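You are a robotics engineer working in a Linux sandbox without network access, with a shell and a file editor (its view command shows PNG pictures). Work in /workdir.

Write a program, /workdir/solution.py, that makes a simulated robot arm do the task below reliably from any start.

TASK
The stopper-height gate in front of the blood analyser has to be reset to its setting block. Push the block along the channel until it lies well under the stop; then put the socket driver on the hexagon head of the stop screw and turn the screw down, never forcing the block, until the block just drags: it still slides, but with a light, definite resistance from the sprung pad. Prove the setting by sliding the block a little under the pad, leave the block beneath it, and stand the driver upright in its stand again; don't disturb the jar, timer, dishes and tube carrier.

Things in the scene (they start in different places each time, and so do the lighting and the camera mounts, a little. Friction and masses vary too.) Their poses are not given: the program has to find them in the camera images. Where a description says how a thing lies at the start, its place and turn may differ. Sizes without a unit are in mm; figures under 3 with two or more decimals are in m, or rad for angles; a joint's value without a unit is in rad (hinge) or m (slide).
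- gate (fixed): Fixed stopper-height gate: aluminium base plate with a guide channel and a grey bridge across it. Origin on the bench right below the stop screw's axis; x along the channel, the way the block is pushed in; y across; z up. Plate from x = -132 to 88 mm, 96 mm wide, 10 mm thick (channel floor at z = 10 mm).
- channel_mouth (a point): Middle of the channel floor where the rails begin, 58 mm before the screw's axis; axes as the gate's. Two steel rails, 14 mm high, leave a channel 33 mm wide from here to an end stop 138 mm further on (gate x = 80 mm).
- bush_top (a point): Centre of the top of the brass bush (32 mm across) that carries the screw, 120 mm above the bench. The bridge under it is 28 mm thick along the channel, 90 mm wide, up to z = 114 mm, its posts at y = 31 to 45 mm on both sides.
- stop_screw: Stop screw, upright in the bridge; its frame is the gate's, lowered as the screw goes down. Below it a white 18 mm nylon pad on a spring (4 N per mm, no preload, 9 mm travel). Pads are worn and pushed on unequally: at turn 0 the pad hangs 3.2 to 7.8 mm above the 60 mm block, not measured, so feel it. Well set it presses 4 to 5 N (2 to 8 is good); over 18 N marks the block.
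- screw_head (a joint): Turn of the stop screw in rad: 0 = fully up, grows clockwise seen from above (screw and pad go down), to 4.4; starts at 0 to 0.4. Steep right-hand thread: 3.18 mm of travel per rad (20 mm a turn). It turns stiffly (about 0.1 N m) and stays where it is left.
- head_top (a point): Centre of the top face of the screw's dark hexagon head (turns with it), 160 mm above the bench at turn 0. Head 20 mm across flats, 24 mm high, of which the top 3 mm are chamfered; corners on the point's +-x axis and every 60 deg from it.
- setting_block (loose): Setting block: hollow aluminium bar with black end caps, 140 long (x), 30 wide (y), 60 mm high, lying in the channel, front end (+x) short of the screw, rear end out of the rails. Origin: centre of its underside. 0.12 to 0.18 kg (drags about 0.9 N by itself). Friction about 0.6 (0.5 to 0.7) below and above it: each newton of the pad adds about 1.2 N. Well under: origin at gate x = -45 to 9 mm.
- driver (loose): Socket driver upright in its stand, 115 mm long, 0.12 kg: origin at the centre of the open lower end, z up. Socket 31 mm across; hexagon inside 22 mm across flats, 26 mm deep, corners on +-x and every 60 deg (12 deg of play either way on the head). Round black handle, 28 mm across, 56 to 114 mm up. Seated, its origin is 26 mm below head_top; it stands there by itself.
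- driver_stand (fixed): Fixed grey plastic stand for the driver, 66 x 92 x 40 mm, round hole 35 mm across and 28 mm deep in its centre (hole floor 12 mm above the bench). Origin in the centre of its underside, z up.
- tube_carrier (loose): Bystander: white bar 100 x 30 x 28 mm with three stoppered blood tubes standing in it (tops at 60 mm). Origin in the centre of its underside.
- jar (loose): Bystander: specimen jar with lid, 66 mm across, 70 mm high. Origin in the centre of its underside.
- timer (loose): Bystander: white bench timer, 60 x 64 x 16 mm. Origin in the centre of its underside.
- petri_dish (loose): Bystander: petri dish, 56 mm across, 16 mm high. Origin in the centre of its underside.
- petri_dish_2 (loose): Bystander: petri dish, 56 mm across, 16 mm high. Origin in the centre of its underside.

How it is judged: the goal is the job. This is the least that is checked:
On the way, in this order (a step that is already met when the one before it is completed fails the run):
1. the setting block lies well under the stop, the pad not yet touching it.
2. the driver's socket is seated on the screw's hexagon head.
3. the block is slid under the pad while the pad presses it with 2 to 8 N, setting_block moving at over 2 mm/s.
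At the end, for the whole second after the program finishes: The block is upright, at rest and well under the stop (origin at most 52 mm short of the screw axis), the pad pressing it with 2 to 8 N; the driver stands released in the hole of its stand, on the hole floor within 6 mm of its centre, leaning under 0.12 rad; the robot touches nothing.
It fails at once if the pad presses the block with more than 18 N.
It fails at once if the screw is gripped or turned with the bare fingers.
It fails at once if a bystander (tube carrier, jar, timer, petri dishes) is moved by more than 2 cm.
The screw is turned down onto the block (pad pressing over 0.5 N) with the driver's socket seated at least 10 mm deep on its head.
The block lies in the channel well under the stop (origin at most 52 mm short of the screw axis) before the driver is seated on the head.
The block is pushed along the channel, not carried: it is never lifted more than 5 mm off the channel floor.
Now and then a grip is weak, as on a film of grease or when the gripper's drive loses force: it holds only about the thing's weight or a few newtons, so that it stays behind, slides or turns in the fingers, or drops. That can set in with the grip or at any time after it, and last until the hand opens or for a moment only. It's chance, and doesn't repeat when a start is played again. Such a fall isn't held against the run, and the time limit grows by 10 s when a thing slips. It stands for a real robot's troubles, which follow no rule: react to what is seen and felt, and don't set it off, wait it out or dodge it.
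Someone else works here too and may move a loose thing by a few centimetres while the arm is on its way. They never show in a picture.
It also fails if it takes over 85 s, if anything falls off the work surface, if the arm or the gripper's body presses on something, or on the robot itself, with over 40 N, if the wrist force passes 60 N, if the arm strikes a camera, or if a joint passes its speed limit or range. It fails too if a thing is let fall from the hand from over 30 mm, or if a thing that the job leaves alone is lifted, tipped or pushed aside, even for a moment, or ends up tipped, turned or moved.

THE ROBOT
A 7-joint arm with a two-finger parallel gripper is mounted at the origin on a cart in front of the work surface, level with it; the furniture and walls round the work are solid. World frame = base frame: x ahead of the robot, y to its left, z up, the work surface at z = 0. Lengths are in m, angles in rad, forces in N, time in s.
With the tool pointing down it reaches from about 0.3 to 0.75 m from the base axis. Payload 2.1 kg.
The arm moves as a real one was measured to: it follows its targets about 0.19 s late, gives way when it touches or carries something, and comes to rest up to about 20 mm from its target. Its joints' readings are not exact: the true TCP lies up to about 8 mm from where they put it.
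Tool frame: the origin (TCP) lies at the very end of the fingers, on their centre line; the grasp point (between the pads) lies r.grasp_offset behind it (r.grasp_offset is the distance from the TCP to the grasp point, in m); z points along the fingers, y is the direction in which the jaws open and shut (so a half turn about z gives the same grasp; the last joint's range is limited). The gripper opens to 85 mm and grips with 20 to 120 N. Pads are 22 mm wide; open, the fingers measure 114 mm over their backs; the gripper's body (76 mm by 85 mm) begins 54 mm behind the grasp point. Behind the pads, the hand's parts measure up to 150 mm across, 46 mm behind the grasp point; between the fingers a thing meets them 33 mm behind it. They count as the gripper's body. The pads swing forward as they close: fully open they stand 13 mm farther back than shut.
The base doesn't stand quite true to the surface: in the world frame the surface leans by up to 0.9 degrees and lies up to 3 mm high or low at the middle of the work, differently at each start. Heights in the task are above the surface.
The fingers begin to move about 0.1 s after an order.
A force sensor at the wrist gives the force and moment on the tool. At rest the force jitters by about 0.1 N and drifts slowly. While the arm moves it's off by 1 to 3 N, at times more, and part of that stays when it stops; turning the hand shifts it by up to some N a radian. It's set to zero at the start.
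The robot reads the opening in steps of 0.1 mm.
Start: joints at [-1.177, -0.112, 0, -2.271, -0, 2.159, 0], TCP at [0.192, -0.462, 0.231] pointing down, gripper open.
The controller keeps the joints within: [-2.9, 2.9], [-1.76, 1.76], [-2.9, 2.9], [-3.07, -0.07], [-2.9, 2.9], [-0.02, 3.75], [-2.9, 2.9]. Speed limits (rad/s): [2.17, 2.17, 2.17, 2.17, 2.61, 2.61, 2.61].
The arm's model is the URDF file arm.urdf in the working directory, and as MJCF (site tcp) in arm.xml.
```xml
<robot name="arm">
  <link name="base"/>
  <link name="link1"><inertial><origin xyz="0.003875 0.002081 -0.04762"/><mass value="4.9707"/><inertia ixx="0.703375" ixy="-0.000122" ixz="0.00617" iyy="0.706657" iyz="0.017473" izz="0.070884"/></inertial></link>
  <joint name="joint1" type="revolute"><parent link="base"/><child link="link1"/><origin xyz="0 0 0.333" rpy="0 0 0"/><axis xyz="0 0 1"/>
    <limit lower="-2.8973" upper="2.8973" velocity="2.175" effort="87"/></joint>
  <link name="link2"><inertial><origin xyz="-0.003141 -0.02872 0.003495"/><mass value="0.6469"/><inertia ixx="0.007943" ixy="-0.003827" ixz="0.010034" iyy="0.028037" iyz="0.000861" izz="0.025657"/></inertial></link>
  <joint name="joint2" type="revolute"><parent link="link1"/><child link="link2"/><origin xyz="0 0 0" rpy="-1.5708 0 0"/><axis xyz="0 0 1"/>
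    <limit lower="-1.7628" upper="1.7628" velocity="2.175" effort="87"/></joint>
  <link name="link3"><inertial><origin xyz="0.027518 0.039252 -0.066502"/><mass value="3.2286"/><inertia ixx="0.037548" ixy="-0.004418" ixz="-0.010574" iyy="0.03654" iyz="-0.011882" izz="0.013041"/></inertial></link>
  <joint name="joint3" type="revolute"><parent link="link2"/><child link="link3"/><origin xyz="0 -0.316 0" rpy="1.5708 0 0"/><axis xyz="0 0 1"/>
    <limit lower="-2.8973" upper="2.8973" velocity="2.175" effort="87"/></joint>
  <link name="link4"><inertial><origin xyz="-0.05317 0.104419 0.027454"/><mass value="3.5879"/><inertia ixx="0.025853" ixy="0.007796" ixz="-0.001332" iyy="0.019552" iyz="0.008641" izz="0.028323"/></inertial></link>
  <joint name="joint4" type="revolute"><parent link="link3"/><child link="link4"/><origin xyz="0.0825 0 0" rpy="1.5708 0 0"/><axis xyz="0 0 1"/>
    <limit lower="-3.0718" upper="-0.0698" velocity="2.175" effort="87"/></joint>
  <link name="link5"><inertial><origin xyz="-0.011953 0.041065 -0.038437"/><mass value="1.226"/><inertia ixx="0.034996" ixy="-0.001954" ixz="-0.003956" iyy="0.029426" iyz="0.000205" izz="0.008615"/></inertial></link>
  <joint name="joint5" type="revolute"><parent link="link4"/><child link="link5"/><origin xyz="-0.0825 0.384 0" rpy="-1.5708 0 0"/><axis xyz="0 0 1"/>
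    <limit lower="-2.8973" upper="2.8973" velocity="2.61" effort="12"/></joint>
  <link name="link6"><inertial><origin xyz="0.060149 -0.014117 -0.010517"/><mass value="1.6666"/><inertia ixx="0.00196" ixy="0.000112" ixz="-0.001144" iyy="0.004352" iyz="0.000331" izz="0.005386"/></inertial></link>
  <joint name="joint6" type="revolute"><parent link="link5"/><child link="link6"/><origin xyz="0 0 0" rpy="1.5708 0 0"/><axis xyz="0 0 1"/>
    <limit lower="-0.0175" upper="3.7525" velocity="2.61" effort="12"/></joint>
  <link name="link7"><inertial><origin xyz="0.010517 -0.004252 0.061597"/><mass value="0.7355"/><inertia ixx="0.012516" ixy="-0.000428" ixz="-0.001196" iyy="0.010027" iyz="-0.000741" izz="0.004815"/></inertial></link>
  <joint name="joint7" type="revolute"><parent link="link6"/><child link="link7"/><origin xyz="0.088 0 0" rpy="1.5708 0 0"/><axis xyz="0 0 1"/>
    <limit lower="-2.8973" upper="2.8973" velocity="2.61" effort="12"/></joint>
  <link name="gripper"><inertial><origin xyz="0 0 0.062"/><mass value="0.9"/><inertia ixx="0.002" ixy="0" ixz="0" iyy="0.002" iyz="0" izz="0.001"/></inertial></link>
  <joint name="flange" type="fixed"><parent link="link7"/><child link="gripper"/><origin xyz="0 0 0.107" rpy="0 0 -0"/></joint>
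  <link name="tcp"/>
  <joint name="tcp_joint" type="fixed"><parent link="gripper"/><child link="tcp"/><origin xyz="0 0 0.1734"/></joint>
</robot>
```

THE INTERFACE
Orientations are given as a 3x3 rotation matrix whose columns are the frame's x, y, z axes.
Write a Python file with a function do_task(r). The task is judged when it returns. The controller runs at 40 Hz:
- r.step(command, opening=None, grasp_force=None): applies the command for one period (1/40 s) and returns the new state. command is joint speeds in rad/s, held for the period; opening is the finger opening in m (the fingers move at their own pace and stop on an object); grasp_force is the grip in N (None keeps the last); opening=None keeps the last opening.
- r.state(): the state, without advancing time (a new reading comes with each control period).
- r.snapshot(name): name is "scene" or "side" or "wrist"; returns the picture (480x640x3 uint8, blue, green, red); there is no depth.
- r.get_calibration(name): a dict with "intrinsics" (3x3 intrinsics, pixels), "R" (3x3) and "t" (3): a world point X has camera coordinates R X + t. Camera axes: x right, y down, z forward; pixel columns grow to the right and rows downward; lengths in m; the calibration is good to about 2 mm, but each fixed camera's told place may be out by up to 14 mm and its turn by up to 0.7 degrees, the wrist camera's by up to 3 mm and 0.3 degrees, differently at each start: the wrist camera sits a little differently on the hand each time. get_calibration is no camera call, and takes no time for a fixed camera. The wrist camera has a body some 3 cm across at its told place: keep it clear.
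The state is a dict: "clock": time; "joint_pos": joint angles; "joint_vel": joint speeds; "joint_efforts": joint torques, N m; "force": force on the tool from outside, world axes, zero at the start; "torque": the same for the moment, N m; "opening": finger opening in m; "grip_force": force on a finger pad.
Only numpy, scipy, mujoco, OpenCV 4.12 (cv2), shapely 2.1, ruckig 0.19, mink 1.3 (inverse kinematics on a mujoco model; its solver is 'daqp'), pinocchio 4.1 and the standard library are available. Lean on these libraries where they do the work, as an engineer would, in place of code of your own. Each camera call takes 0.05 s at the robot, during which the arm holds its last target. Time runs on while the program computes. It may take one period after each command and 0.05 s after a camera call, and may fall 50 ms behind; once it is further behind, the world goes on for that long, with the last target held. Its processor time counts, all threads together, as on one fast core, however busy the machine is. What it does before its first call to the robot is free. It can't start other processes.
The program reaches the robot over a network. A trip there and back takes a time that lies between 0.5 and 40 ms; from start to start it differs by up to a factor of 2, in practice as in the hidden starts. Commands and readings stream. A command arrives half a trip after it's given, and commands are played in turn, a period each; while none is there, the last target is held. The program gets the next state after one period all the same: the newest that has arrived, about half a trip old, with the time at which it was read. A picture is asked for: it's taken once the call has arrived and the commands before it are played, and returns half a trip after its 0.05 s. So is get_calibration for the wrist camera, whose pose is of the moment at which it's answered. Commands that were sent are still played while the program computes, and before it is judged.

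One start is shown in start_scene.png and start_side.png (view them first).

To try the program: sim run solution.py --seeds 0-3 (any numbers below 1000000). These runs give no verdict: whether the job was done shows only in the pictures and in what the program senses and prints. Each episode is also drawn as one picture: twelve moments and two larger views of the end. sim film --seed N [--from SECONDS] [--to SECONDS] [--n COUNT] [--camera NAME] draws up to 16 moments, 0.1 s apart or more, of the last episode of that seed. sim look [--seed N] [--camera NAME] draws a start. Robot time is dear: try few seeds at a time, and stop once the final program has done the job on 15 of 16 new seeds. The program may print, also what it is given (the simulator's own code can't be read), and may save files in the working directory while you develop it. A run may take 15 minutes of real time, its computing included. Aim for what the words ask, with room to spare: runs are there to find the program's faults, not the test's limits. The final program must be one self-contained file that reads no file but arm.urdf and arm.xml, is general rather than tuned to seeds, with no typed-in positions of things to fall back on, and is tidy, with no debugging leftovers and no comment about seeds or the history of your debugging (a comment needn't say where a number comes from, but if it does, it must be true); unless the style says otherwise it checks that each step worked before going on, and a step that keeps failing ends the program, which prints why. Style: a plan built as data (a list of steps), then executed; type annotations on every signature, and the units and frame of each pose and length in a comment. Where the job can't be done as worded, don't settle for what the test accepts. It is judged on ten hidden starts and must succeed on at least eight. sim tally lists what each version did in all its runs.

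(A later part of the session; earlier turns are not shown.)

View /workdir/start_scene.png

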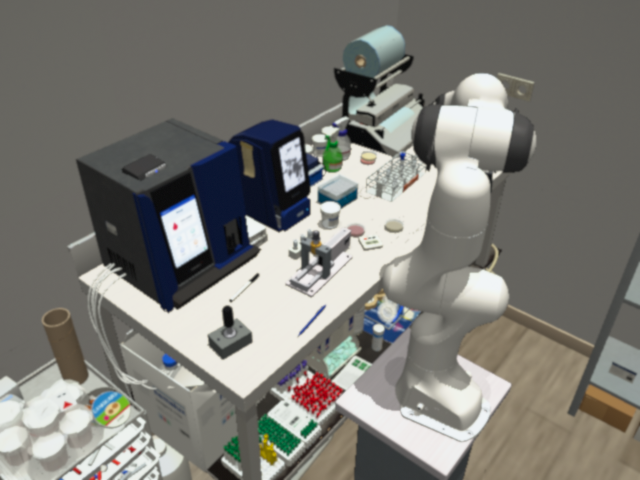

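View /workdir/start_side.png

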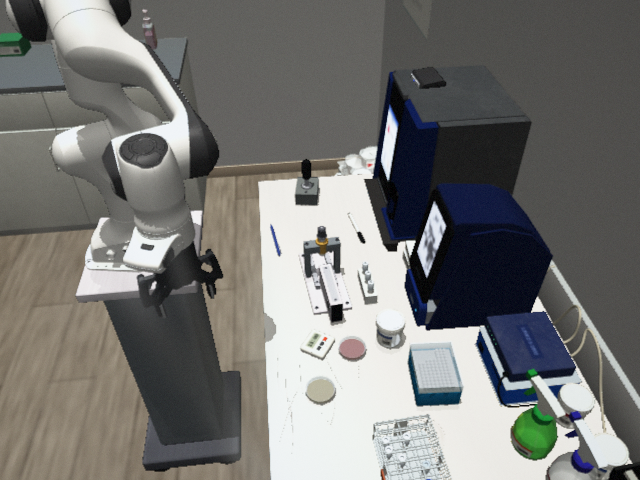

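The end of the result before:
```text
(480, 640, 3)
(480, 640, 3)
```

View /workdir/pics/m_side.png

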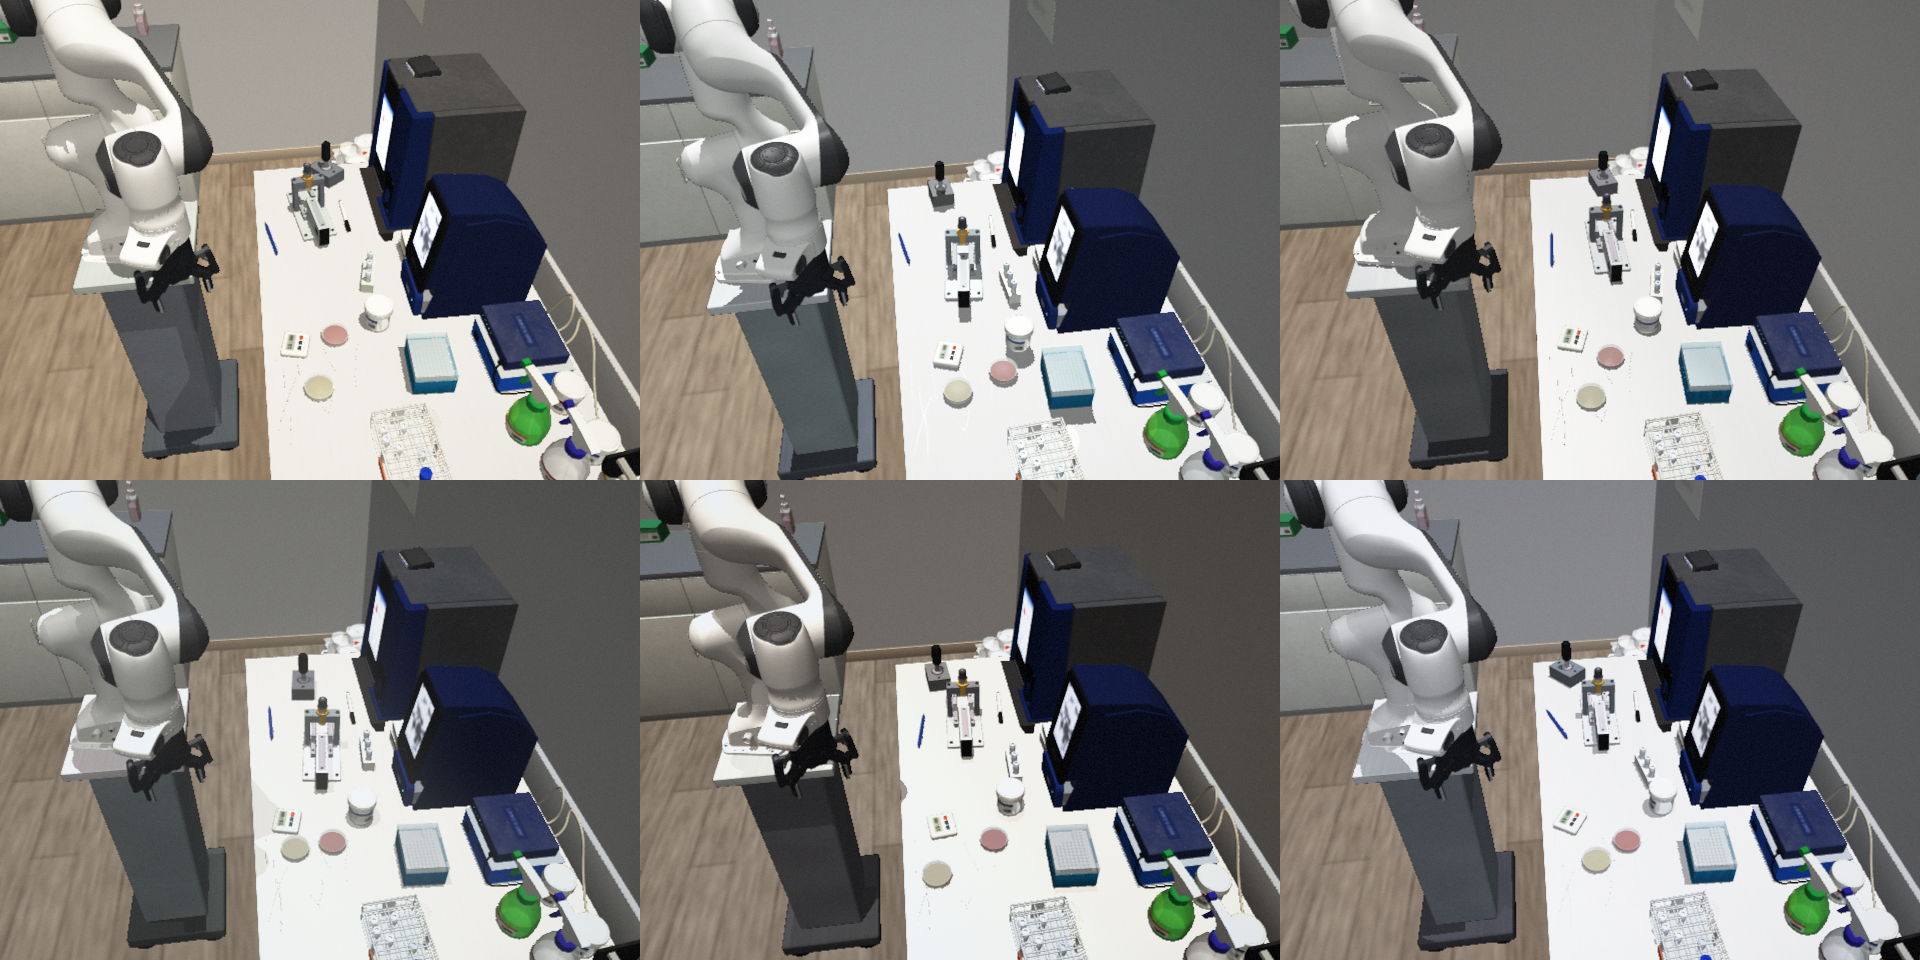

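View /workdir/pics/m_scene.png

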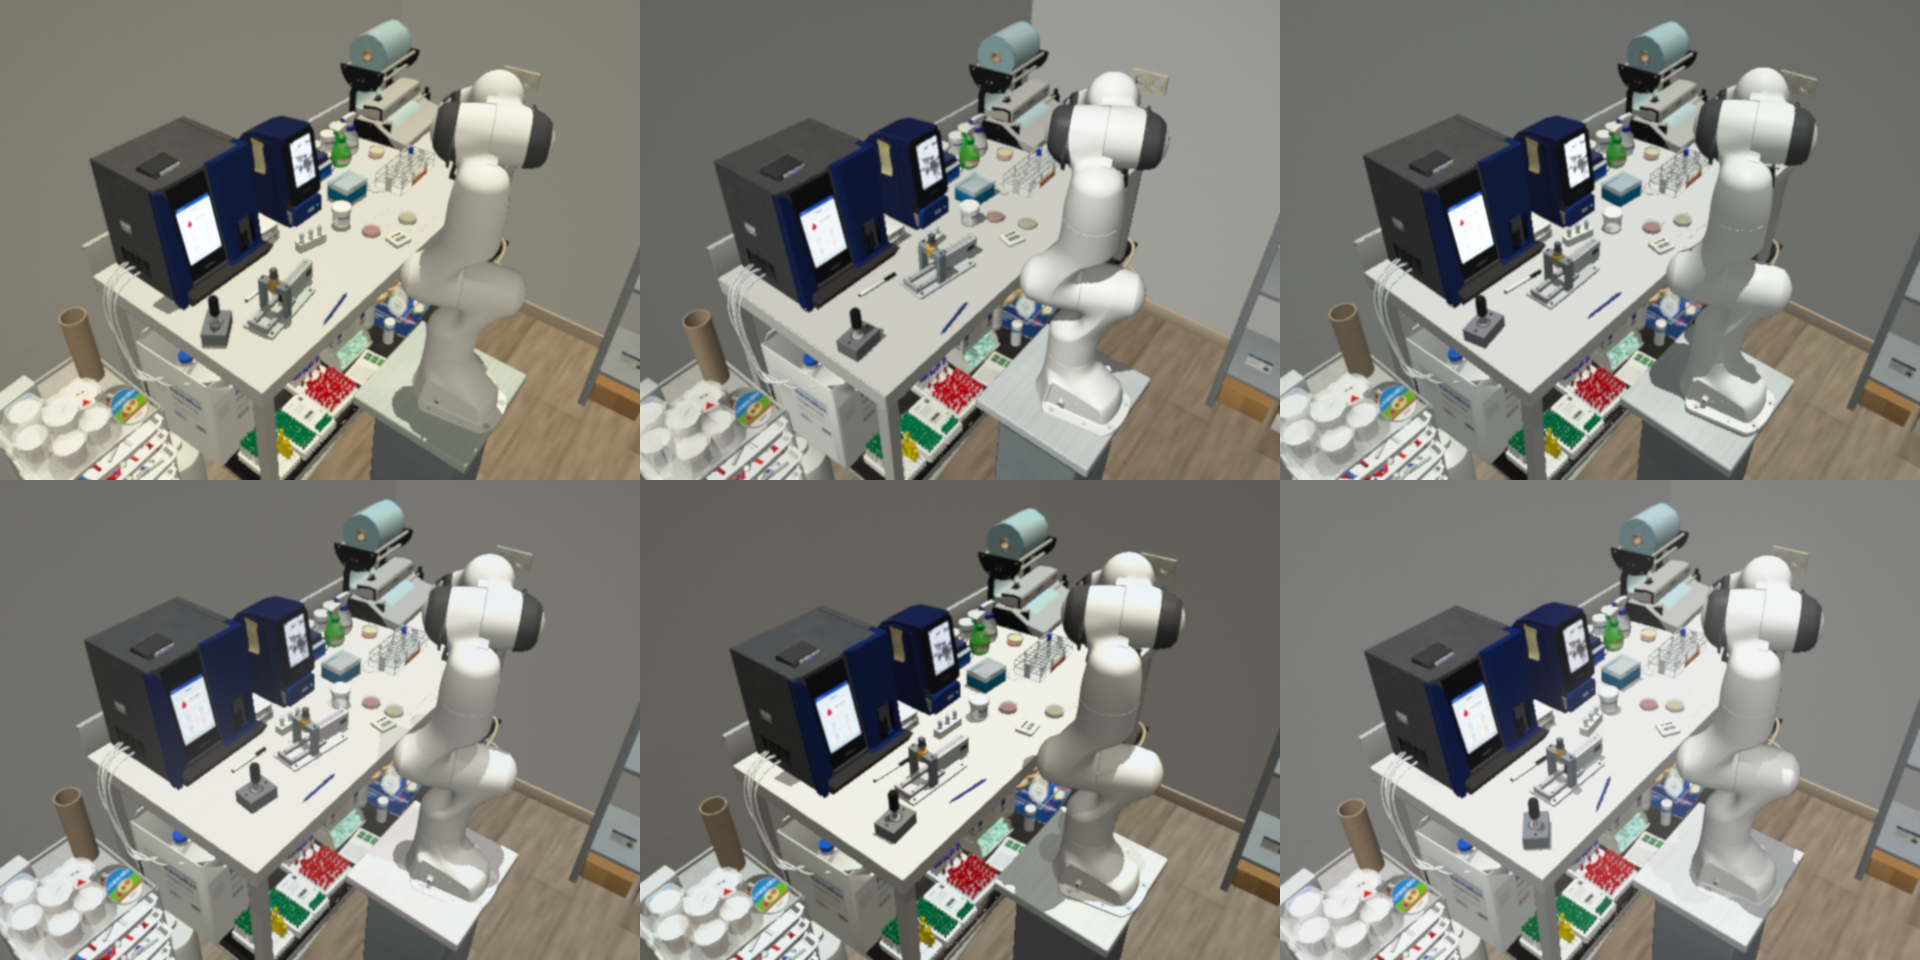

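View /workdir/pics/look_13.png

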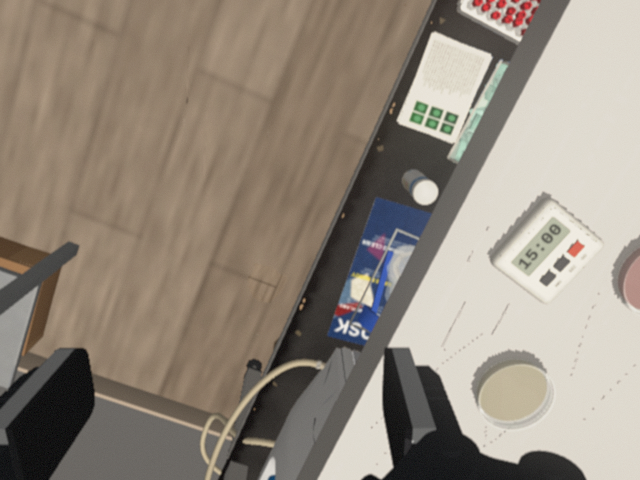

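```bash
cd /workdir; mkdir -p dev; cat > dev/e0.py <<'E'
import numpy as np
def do_task(r):
    np.set_printoptions(precision=4,suppress=True)
    print(r.grasp_offset, [a for a in dir(r) if not a.startswith('_')])
    print(r.state())
    for n in ('scene','side','wrist'):
        c=r.get_calibration(n); R=np.array(c['R']);t=np.array(c['t'])
        print(n,c.keys(),np.array(c['intrinsics']),R,-R.T@t,sep='\n')
    S=[r.step(np.zeros(7)) for i in range(40)]
    for k in ('force','torque','joint_pos','joint_vel','joint_efforts'):
        a=np.array([s[k] for s in S]);print(k,a.mean(0),a.std(0)*1000)
    print([s['clock'] for s in S[:8]])
E
sim run dev/e0.py --seeds 1
```

```text
seed 1: ran (2.3 s)
  peaks (forces smoothed over 0.04 s; joint_speed as a share of its limit): {'wrist_N': 0.08, 'joint_speed': 0.0}
  printed:
    0.0187 ['PlanningError', 'get_calibration', 'grasp_offset', 'snapshot', 'state', 'step']
    {'clock': 0.0, 'joint_pos': array([-1.177 , -0.1049,  0.    , -2.2704,  0.    ,  2.1593, -0.    ]), 'joint_vel': array([-0.0007, -0.0005,  0.0007,  0.0006,  0.0008,  0.0001,  0.0002]), 'joint_efforts': array([  0.3095, -27.0732,   0.2397,  22.9781,   0.5885,   2.6192,
            -0.0095]), 'force': array([0., 0., 0.]), 'torque': array([ 0.004 , -0.0092,  0.0027]), 'grip_force': 0.0, 'opening': 0.085428}
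    scene
    dict_keys(['intrinsics', 'R', 't'])
    [[609.6366   0.     318.4719]
     [  0.     609.6366 232.5399]
     [  0.       0.       1.    ]]
    [[-0.7781 -0.6281  0.0029]
     [-0.3845  0.4727 -0.793 ]
     [ 0.4967 -0.6181 -0.6093]]
    [-0.3504  0.9263  1.1802]
    side
    dict_keys(['intrinsics', 'R', 't'])
    [[543.6779   0.     325.8518]
     [  0.     543.6779 246.245 ]
     [  0.       0.       1.    ]]
    [[ 0.9907 -0.1339 -0.0237]
     [-0.1087 -0.6752 -0.7296]
     [ 0.0817  0.7254 -0.6835]]
    [ 0.3879 -1.1716  0.9987]
    wrist
    dict_keys(['intrinsics', 'R', 't'])
    [[508.8949   0.     318.5135]
     [  0.     508.8949 242.1661]
     [  0.       0.       1.    ]]
    [[ 0.923   0.3847 -0.0005]
     [ 0.3647 -0.8746  0.3196]
     [ 0.1225 -0.2952 -0.9476]]
    [ 0.1807 -0.376   0.3706]
    force [-0.0346  0.0266 -0.0774] [ 67.8615  75.7661 112.0631]
    torque [-0.0024  0.0011  0.0001] [6.4343 6.1035 6.2519]
    joint_pos [-1.177  -0.1049 -0.     -2.2703  0.      2.1593 -0.    ] [0.0053 0.0051 0.0055 0.0052 0.006  0.0057 0.0059]
    joint_vel [-0.     -0.0001  0.0001 -0.0002 -0.     -0.     -0.0001] [0.3049 0.4999 0.3848 0.4642 0.395  0.5134 0.3514]
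    joint_efforts [  0.3152 -27.078    0.2332  22.9713   0.5834   2.616   -0.0145] [5.227  5.7161 4.8348 4.8953 4.2757 4.7075 4.8834]
    [0.025, 0.05, 0.075, 0.1, 0.125, 0.15, 0.175, 0.2]
seed 1 drawn, picture: /workdir/pics/film_1_1.png
1 run
```

```bash
cd /workdir; cat > dev/t0.py <<'E'
import numpy as np,cv2
C={'scene':(np.array([[609.6366,0,318.4719],[0,609.6366,232.5399],[0,0,1]]),np.array([[-0.7781,-0.6281,0.0029],[-0.3845,0.4727,-0.793],[0.4967,-0.6181,-0.6093]]),np.array([-0.3504,0.9263,1.1802])),
'side':(np.array([[543.6779,0,325.8518],[0,543.6779,246.245],[0,0,1]]),np.array([[0.9907,-0.1339,-0.0237],[-0.1087,-0.6752,-0.7296],[0.0817,0.7254,-0.6835]]),np.array([0.3879,-1.1716,0.9987]))}
def ray(n,u,v):
    K,R,c=C[n];d=R.T@np.linalg.solve(K,[u,v,1]);return c,d/np.linalg.norm(d)
def at(n,u,v,z):
    c,d=ray(n,u,v);return (c+d*(z-c[2])/d[2]).round(3)
def tri(a,b):
    A=0;B=0
    for c,d in (ray('side',*a),ray('scene',*b)):
        P=np.eye(3)-np.outer(d,d);A=A+P;B=B+P@c
    return np.linalg.solve(A,B).round(3)
print('bush',tri((307,178),(273,283)),'handle top',tri((326,143),(213,298)))
print('other bush',at('side',322,240,.12))
print('analyser',at('side',382,232,0),at('side',362,168,0.03),at('side',420,316,0),at('side',403,270,0),tri((383,60),(140,192)),tri((413,113),(222,150)))
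print('jar',at('side',378,303,.07),'carrier',at('side',367,275,.03),'timer',at('side',295,343,.016),'edge',at('side',254,171,0))
a=cv2.imread('pics/look_1.png')[120:280,250:400];b=cv2.imread('pics/look_2.png')[220:380,180:330]
cv2.imwrite('pics/z.png',cv2.resize(np.hstack([a,b]),None,fx=5,fy=5,interpolation=cv2.INTER_CUBIC))
E
python3 dev/t0.py
```

View /workdir/pics/z.png

```text
bush [0.484 0.073 0.098] handle top [0.556 0.221 0.111]
other bush [ 0.487 -0.216  0.12 ]
analyser [ 0.668 -0.079  0.   ] [0.66  0.187 0.03 ] [ 0.694 -0.385  0.   ] [ 0.69  -0.231 -0.   ] [0.733 0.245 0.356] [ 0.746 -0.035  0.345]
jar [ 0.589 -0.389  0.07 ] carrier [ 0.59  -0.262  0.03 ] timer [ 0.395 -0.43   0.016] edge [0.329 0.27  0.   ]
```

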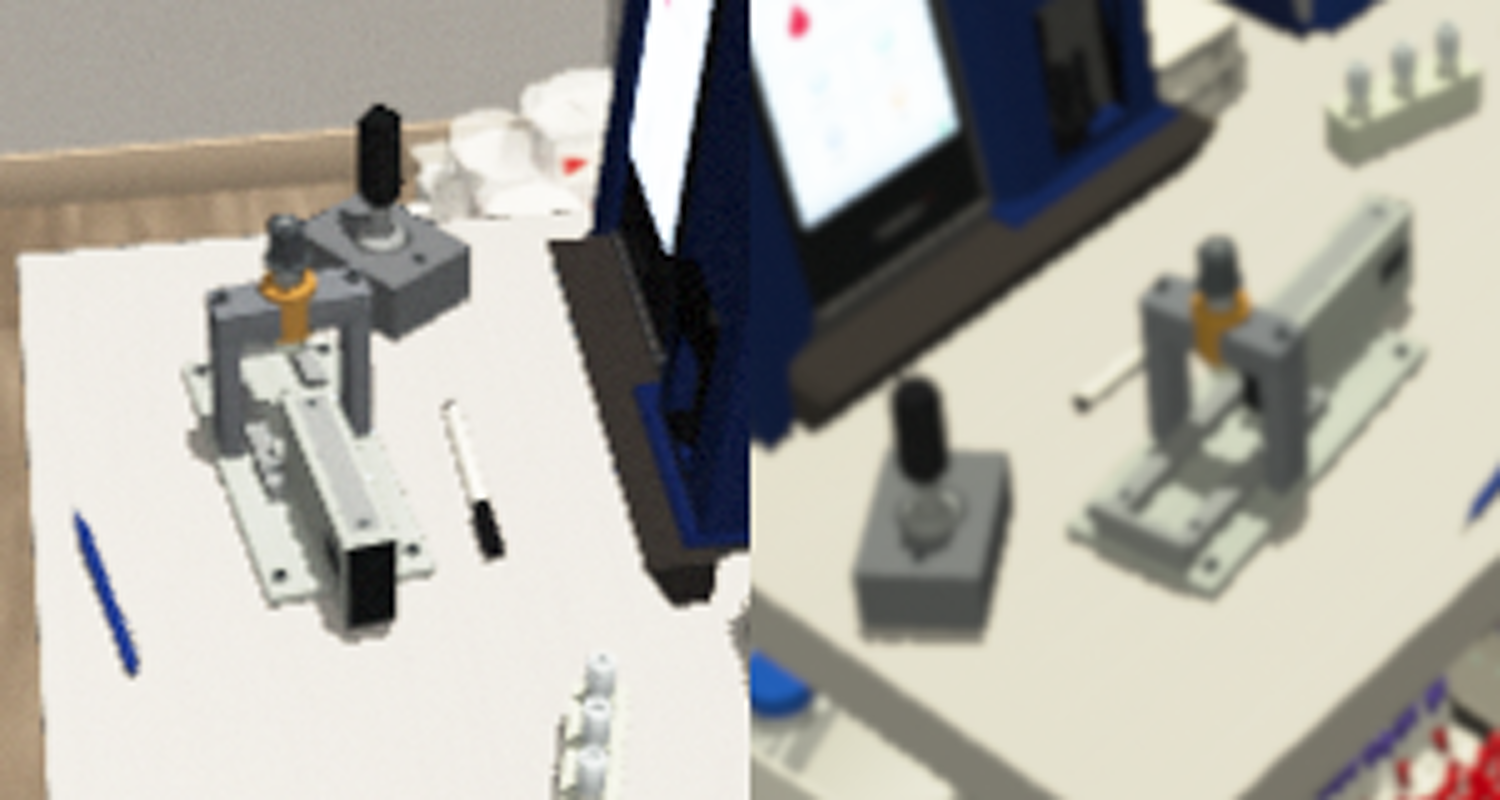

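```bash
cd /workdir; cat > dev/e1.py <<'E'
import numpy as np, mujoco, pickle
from scipy.spatial.transform import Rotation as Ro, Slerp
m=mujoco.MjModel.from_xml_path('arm.xml');d=mujoco.MjData(m)
def fk(q):
    d.qpos[:]=q;mujoco.mj_kinematics(m,d);mujoco.mj_comPos(m,d)
    J=np.zeros((6,7));mujoco.mj_jacSite(m,d,J[:3],J[3:],0)
    return d.site_xpos[0].copy(),d.site_xmat[0].reshape(3,3).copy(),J
def ik(p,R,q):
    q=q.copy()
    for i in range(4):
        a,B,J=fk(q);e=np.r_[p-a,Ro.from_matrix(R@B.T).as_rotvec(),-q[2]]
        q+=np.linalg.solve(np.vstack([J,np.eye(7)[2]]),e)
    return q
def down(yaw,tilt=0): return Ro.from_euler('ZY',[yaw,-tilt],degrees=True).as_matrix()@np.diag([1,-1,-1.])
def do_task(r):
    L=[];I=[]
    qt=np.array([-1.177,-0.112,0,-2.271,0,2.159,0])
    def st(q,o=None):
        nonlocal qt
        s=r.step((q-qt)*40,o);qt=q;L.append(dict(s,qt=q))
    def go(p,R,T,w=.6,lin=False):
        a,B,_=fk(qt);n=int(T*40);rv=Ro.from_matrix(R@B.T).as_rotvec()
        for i in range(1,n+1):
            u=i/n
            if not lin:u=u**3*(10-15*u+6*u*u)
            st(ik(a+(np.array(p)-a)*u,Ro.from_rotvec(rv*u).as_matrix()@B,qt))
        for i in range(int(w*40)):st(qt)
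    def snap(n='wrist'):
        I.append(dict(n=n,im=r.snapshot(n),c=r.get_calibration(n),s=r.state()))
    snap('side');snap('scene');snap()
    go([.48,-.12,.3],down(90),3);snap()
    go([.48,.06,.23],down(90),1.3);snap()
    go([.48,.06,.23],down(0),1.5);snap()
    go([.48,.06,.23],down(-80),1.5);snap()
    go([.48,.06,.19],down(0),1.5);snap()
    go([.55,.22,.19],down(0),1.3);snap()
    go([.55,.22,.19],down(60),1.3);snap()
    go([.49,-.04,.22],down(100),1.5);snap()
    go([.49,-.04,.12],down(100),1);snap()
    for i in range(40):st(qt,0.)
    snap()
    go([.49,-.10,.12],down(100,20),1);snap()
    go([.49,-.10,.12],down(100),1)
    go([.49,-.07,.12],down(100),2,lin=True)
    go([.49,-.10,.12],down(100),1,lin=True)
    go([.52,-.10,.12],down(100),1.5,lin=True)
    go([.49,-.10,.12],down(100),1.5,lin=True)
    go([.49,-.10,.15],down(100),1.5,lin=True)
    go([.49,-.10,.12],down(100),1.5,lin=True)
    go([.49,-.10,.12],down(20),2.5,lin=True)
    pickle.dump((L,I),open('dev/e1.pk','wb'))
E
sim run dev/e1.py --seeds 1; python3 -c "
import pickle,cv2,numpy as np
L,I=pickle.load(open('dev/e1.pk','rb'))
im=[i['im'] for i in I[2:]]
cv2.imwrite('pics/z.png',np.vstack([np.hstack(im[i:i+3]) for i in range(0,12,3)]))
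import matplotlib"
```

View /workdir/pics/z.png

```text
seed 1: ran (41.25 s)
  peaks (forces smoothed over 0.04 s; joint_speed as a share of its limit): {'wrist_N': 1.6, 'joint_speed': 0.72}
seed 1 drawn, picture: /workdir/pics/film_2_1.png
1 run
Traceback (most recent call last):
  File "<string>", line 6, in <module>
    import matplotlib
ModuleNotFoundError: No module named 'matplotlib'
```

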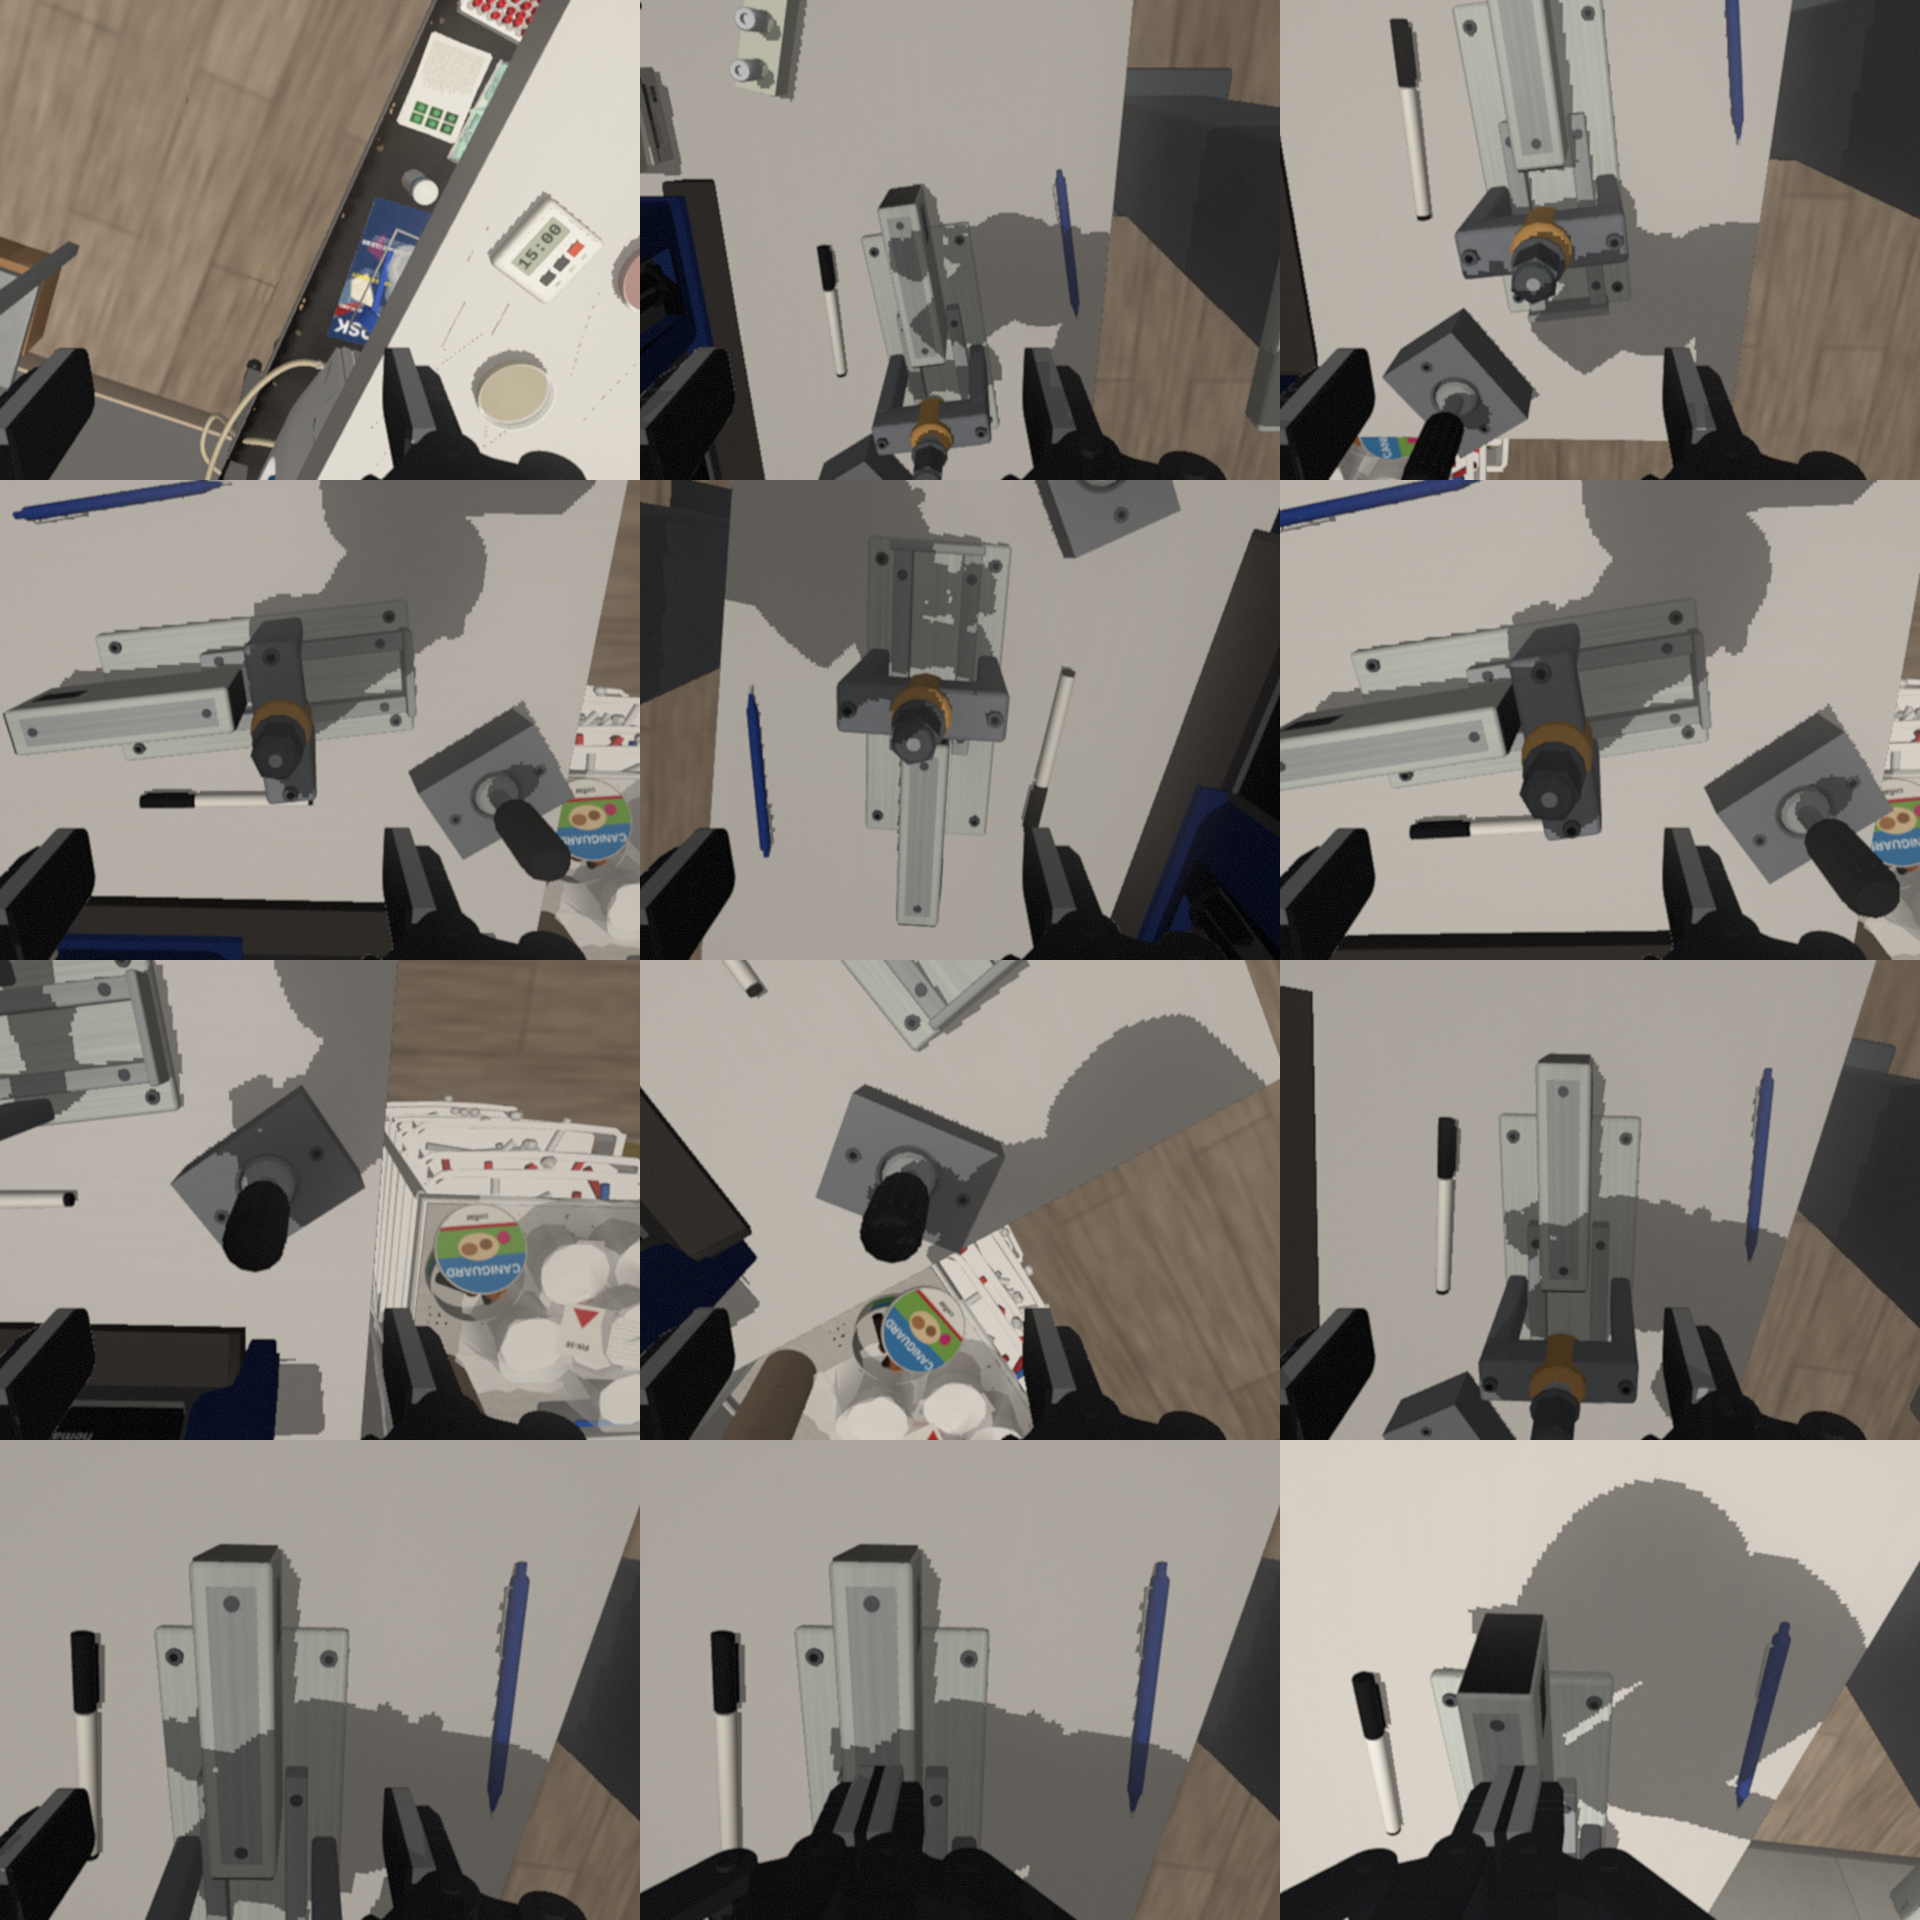

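```bash
cd /workdir; cat > dev/plot.py <<'E'
import numpy as np,cv2
COL=[(0,0,220),(0,150,0),(220,0,0),(0,160,220),(200,0,200),(180,180,0),(0,0,0)]
def plot(t,panels,fn='pics/z.png',W=1800,H=260,marks=()):
    out=[]
    for name,Y in panels:
        Y=np.asarray(Y).reshape(len(t),-1);im=np.full((H,W,3),255,np.uint8)
        lo,hi=np.nanmin(Y),np.nanmax(Y);hi+=1e-9
        X=lambda x:(60+(x-t[0])/(t[-1]-t[0])*(W-70));V=lambda y:(H-18-(y-lo)/(hi-lo)*(H-30))
        def ticks(a,b,n):
            s=10**np.floor(np.log10((b-a)/n));s*=[k for k in(1,2,5,10) if (b-a)/(s*k)<=n][0]
            return np.arange(np.ceil(a/s)*s,b,s)
        for y in ticks(lo,hi,10):
            cv2.line(im,(60,int(V(y))),(W,int(V(y))),(215,)*3);cv2.putText(im,'%.4g'%round(y,6),(2,int(V(y))+4),0,.42,(0,0,0))
        for x in ticks(t[0],t[-1],30):
            cv2.line(im,(int(X(x)),0),(int(X(x)),H-14),(215,)*3);cv2.putText(im,'%.4g'%x,(int(X(x))-8,H-3),0,.42,(0,0,0))
        for k in range(Y.shape[1]):cv2.polylines(im,[np.c_[X(t),V(Y[:,k])].astype(np.int32)],False,COL[k%7],1,cv2.LINE_AA)
        cv2.putText(im,name,(70,14),0,.55,(0,0,0));out.append(im)
    cv2.imwrite(fn,np.vstack(out))
E
cat > dev/a1.py <<'E'
import sys;sys.path.insert(0,'dev')
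from e1 import *;from plot import plot
np.set_printoptions(precision=3,suppress=True,linewidth=150)
L,I=pickle.load(open('dev/e1.pk','rb'))
g=lambda k:np.array([l[k] for l in L])
t,q,qt,qd,tau=g('clock'),g('joint_pos'),g('qt'),g('joint_vel'),g('joint_efforts')
F=[fk(x) for x in q];P=np.array([f[0] for f in F]);PT=np.array([fk(x)[0] for x in qt])
G=[]
for x in q:
    d.qpos[:]=x;mujoco.mj_forward(m,d);G.append(d.qfrc_bias.copy())
G=np.array(G)
plot(t,[('qerr mrad',np.clip((qt-q)*1e3,-60,60)),('perr mm',np.clip((PT-P)*1e3,-25,25)),('tau-g',np.clip(tau-G,-3,3)),('v mm/s',np.clip(np.gradient(P,axis=0)*4e4,-50,50)),('F',g('force')),('T',g('torque'))],H=300)
for i in I[2:]:
    p,R,_=fk(i['s']['joint_pos']);c=i['c'];print(R.T@(-c['R'].T@c['t']-p)*1e3,Ro.from_matrix(R.T@c['R'].T).as_rotvec(degrees=True),i['s']['clock'])
E
python3 dev/a1.py
```

View /workdir/pics/z.png

```text
[ -83.867  -22.611 -141.931] [-14.917  14.887 -89.167] 0.1583
[ -83.864  -22.606 -141.937] [-14.917  14.886 -89.168] 3.8083
[ -83.864  -22.612 -141.934] [-14.917  14.887 -89.167] 5.7667
[ -83.863  -22.612 -141.937] [-14.918  14.887 -89.167] 7.9167
[ -83.859  -22.609 -141.934] [-14.918  14.887 -89.167] 10.075
[ -83.861  -22.605 -141.937] [-14.918  14.887 -89.167] 12.225
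[ -83.864  -22.611 -141.931] [-14.918  14.887 -89.168] 14.1833
[ -83.862  -22.612 -141.94 ] [-14.918  14.887 -89.167] 16.1333
[ -83.868  -22.61  -141.934] [-14.917  14.887 -89.166] 18.2917
[ -83.875  -22.615 -141.933] [-14.917  14.887 -89.166] 19.9417
[ -83.874  -22.617 -141.934] [-14.917  14.887 -89.166] 20.9917
[ -83.87   -22.614 -141.939] [-14.917  14.886 -89.167] 22.65
```

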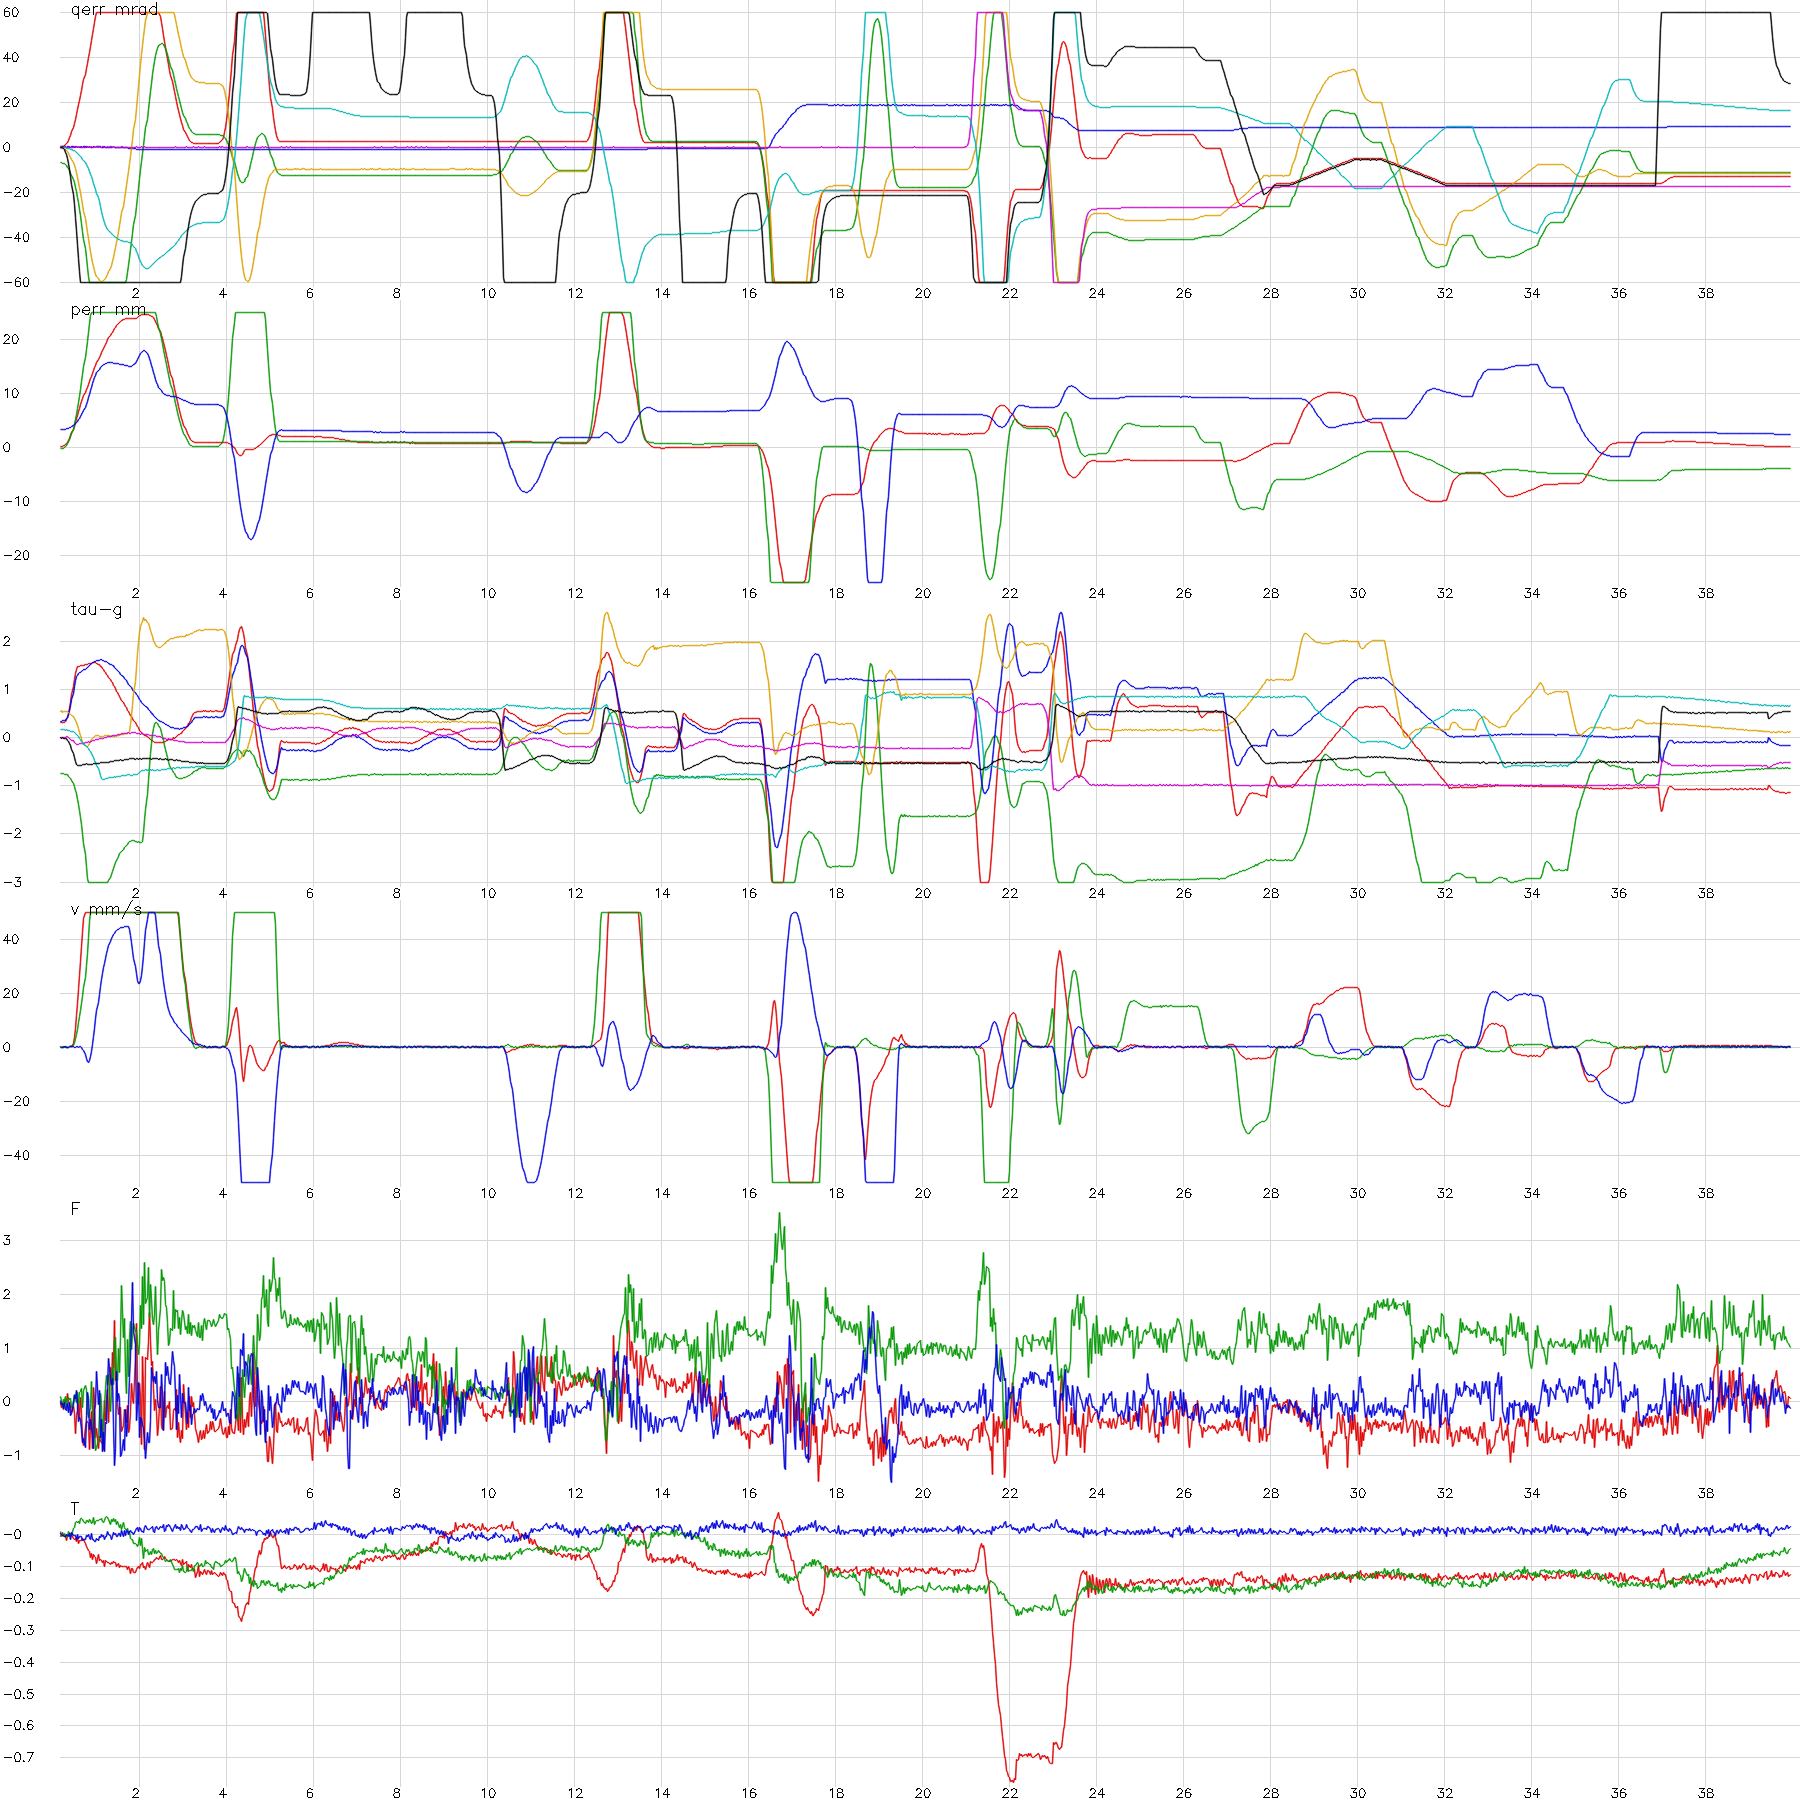

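```bash
cd /workdir; cat > dev/a2.py <<'E'
exec(open('dev/a1.py').read().split('plot(t')[0])
cont=np.r_[False,np.diff(t)<0.03];ok=np.convolve(~cont,np.ones(7),'same')==0
best=[]
for off in (0,.1734,.1):
  for dl in (0,.5,1,1.5,2,2.5,3):
    qq=np.array([np.interp(np.arange(len(t))-dl,np.arange(len(t)),qt[:,j]) for j in range(7)]).T
    A=[];b=[]
    for i in np.where(ok)[0]:
        p,R,J=F[i];J=J.copy();J[:3]+=np.cross(J[3:].T,-R[:,2]*off).T
        e=qq[i]-q[i];v=-qd[i];Jv,Jw=J[:3].T@J[:3],J[3:].T@J[3:]
        A.append(np.c_[np.diag(e),Jv@e,Jw@e,np.diag(v),Jv@v,Jw@v,np.eye(7),J[2]]);b.append(tau[i]-G[i])
    A=np.vstack(A);b=np.hstack(b);x=np.linalg.lstsq(A,b,rcond=None)[0];best.append((np.std(A@x-b),off,dl,x,(A@x-b).reshape(-1,7).std(0)))
for b in sorted(best,key=lambda b:b[0])[:3]:print(*b)
# friction
qdd=np.gradient(qd,axis=0)*40;Rz=[]
for i in range(len(t)):
    d.qpos[:]=q[i];d.qvel[:]=qd[i];d.qacc[:]=qdd[i];mujoco.mj_inverse(m,d);Rz.append(tau[i]-d.qfrc_inverse)
Rz=np.array(Rz)
ed=[-3,-.5,-.2,-.05,-.015,-.004,.004,.015,.05,.2,.5,3]
for j in range(7):
    print(j,np.array([np.median(Rz[(qd[:,j]>a)&(qd[:,j]<b)&ok,j]) for a,b in zip(ed,ed[1:])]))
E
python3 dev/a2.py 2>/dev/null
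```

```text
0.04914352761926 0.1734 3 [ 36.414  29.408  55.073  25.613  35.094  24.564   9.267 407.106  16.059   4.826   6.42    6.731   5.758   2.961   2.21    1.018  35.925   2.066
   0.016   0.369   0.013   0.052   0.007   0.001  -0.005  -0.09 ] [0.083 0.043 0.08  0.032 0.016 0.014 0.015]
0.05374952164650717 0.1734 2.5 [ 34.855  29.93   55.83   25.702  35.458  24.902   9.624 383.04   14.791   5.084   6.57    8.64    5.947   3.456   2.551   1.177  37.685   2.08
   0.007   0.208   0.008   0.177   0.002   0.034  -0.012  -0.253] [0.078 0.057 0.074 0.049 0.027 0.024 0.042]
0.08426332863842716 0.1734 2 [ 33.144  30.49   56.629  25.514  35.711  25.28    9.715 357.307  13.287   5.274   6.726   9.783   6.058   3.949   2.9     1.301  38.717   2.023
  -0.003   0.045   0.005   0.301  -0.007   0.069  -0.021  -0.408] [0.11  0.094 0.092 0.086 0.057 0.047 0.087]
0 [-1.047 -1.142 -1.216 -1.206 -1.208 -0.231  0.664  0.649  0.62   0.543  0.496]
1 [   nan -2.85  -2.956 -2.956 -2.956 -0.848 -0.616 -0.618 -0.564 -0.552    nan]
2 [   nan    nan    nan -0.107 -0.213  0.251  1.341  1.324    nan    nan    nan]
3 [  nan 0.245 0.167 0.176 0.164 0.366 1.95  1.981 2.009 1.919 1.821]
4 [-0.911 -0.935 -0.98  -0.993 -0.996 -0.223  0.69   0.692  0.682  0.647  0.598]
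5 [-0.593 -0.612 -0.733 -0.609 -0.68   0.591  0.723  0.83   0.777  0.82     nan]
6 [-0.479 -0.509 -0.526 -0.535 -0.536 -0.51   0.537  0.538  0.524  0.528  0.508]
```

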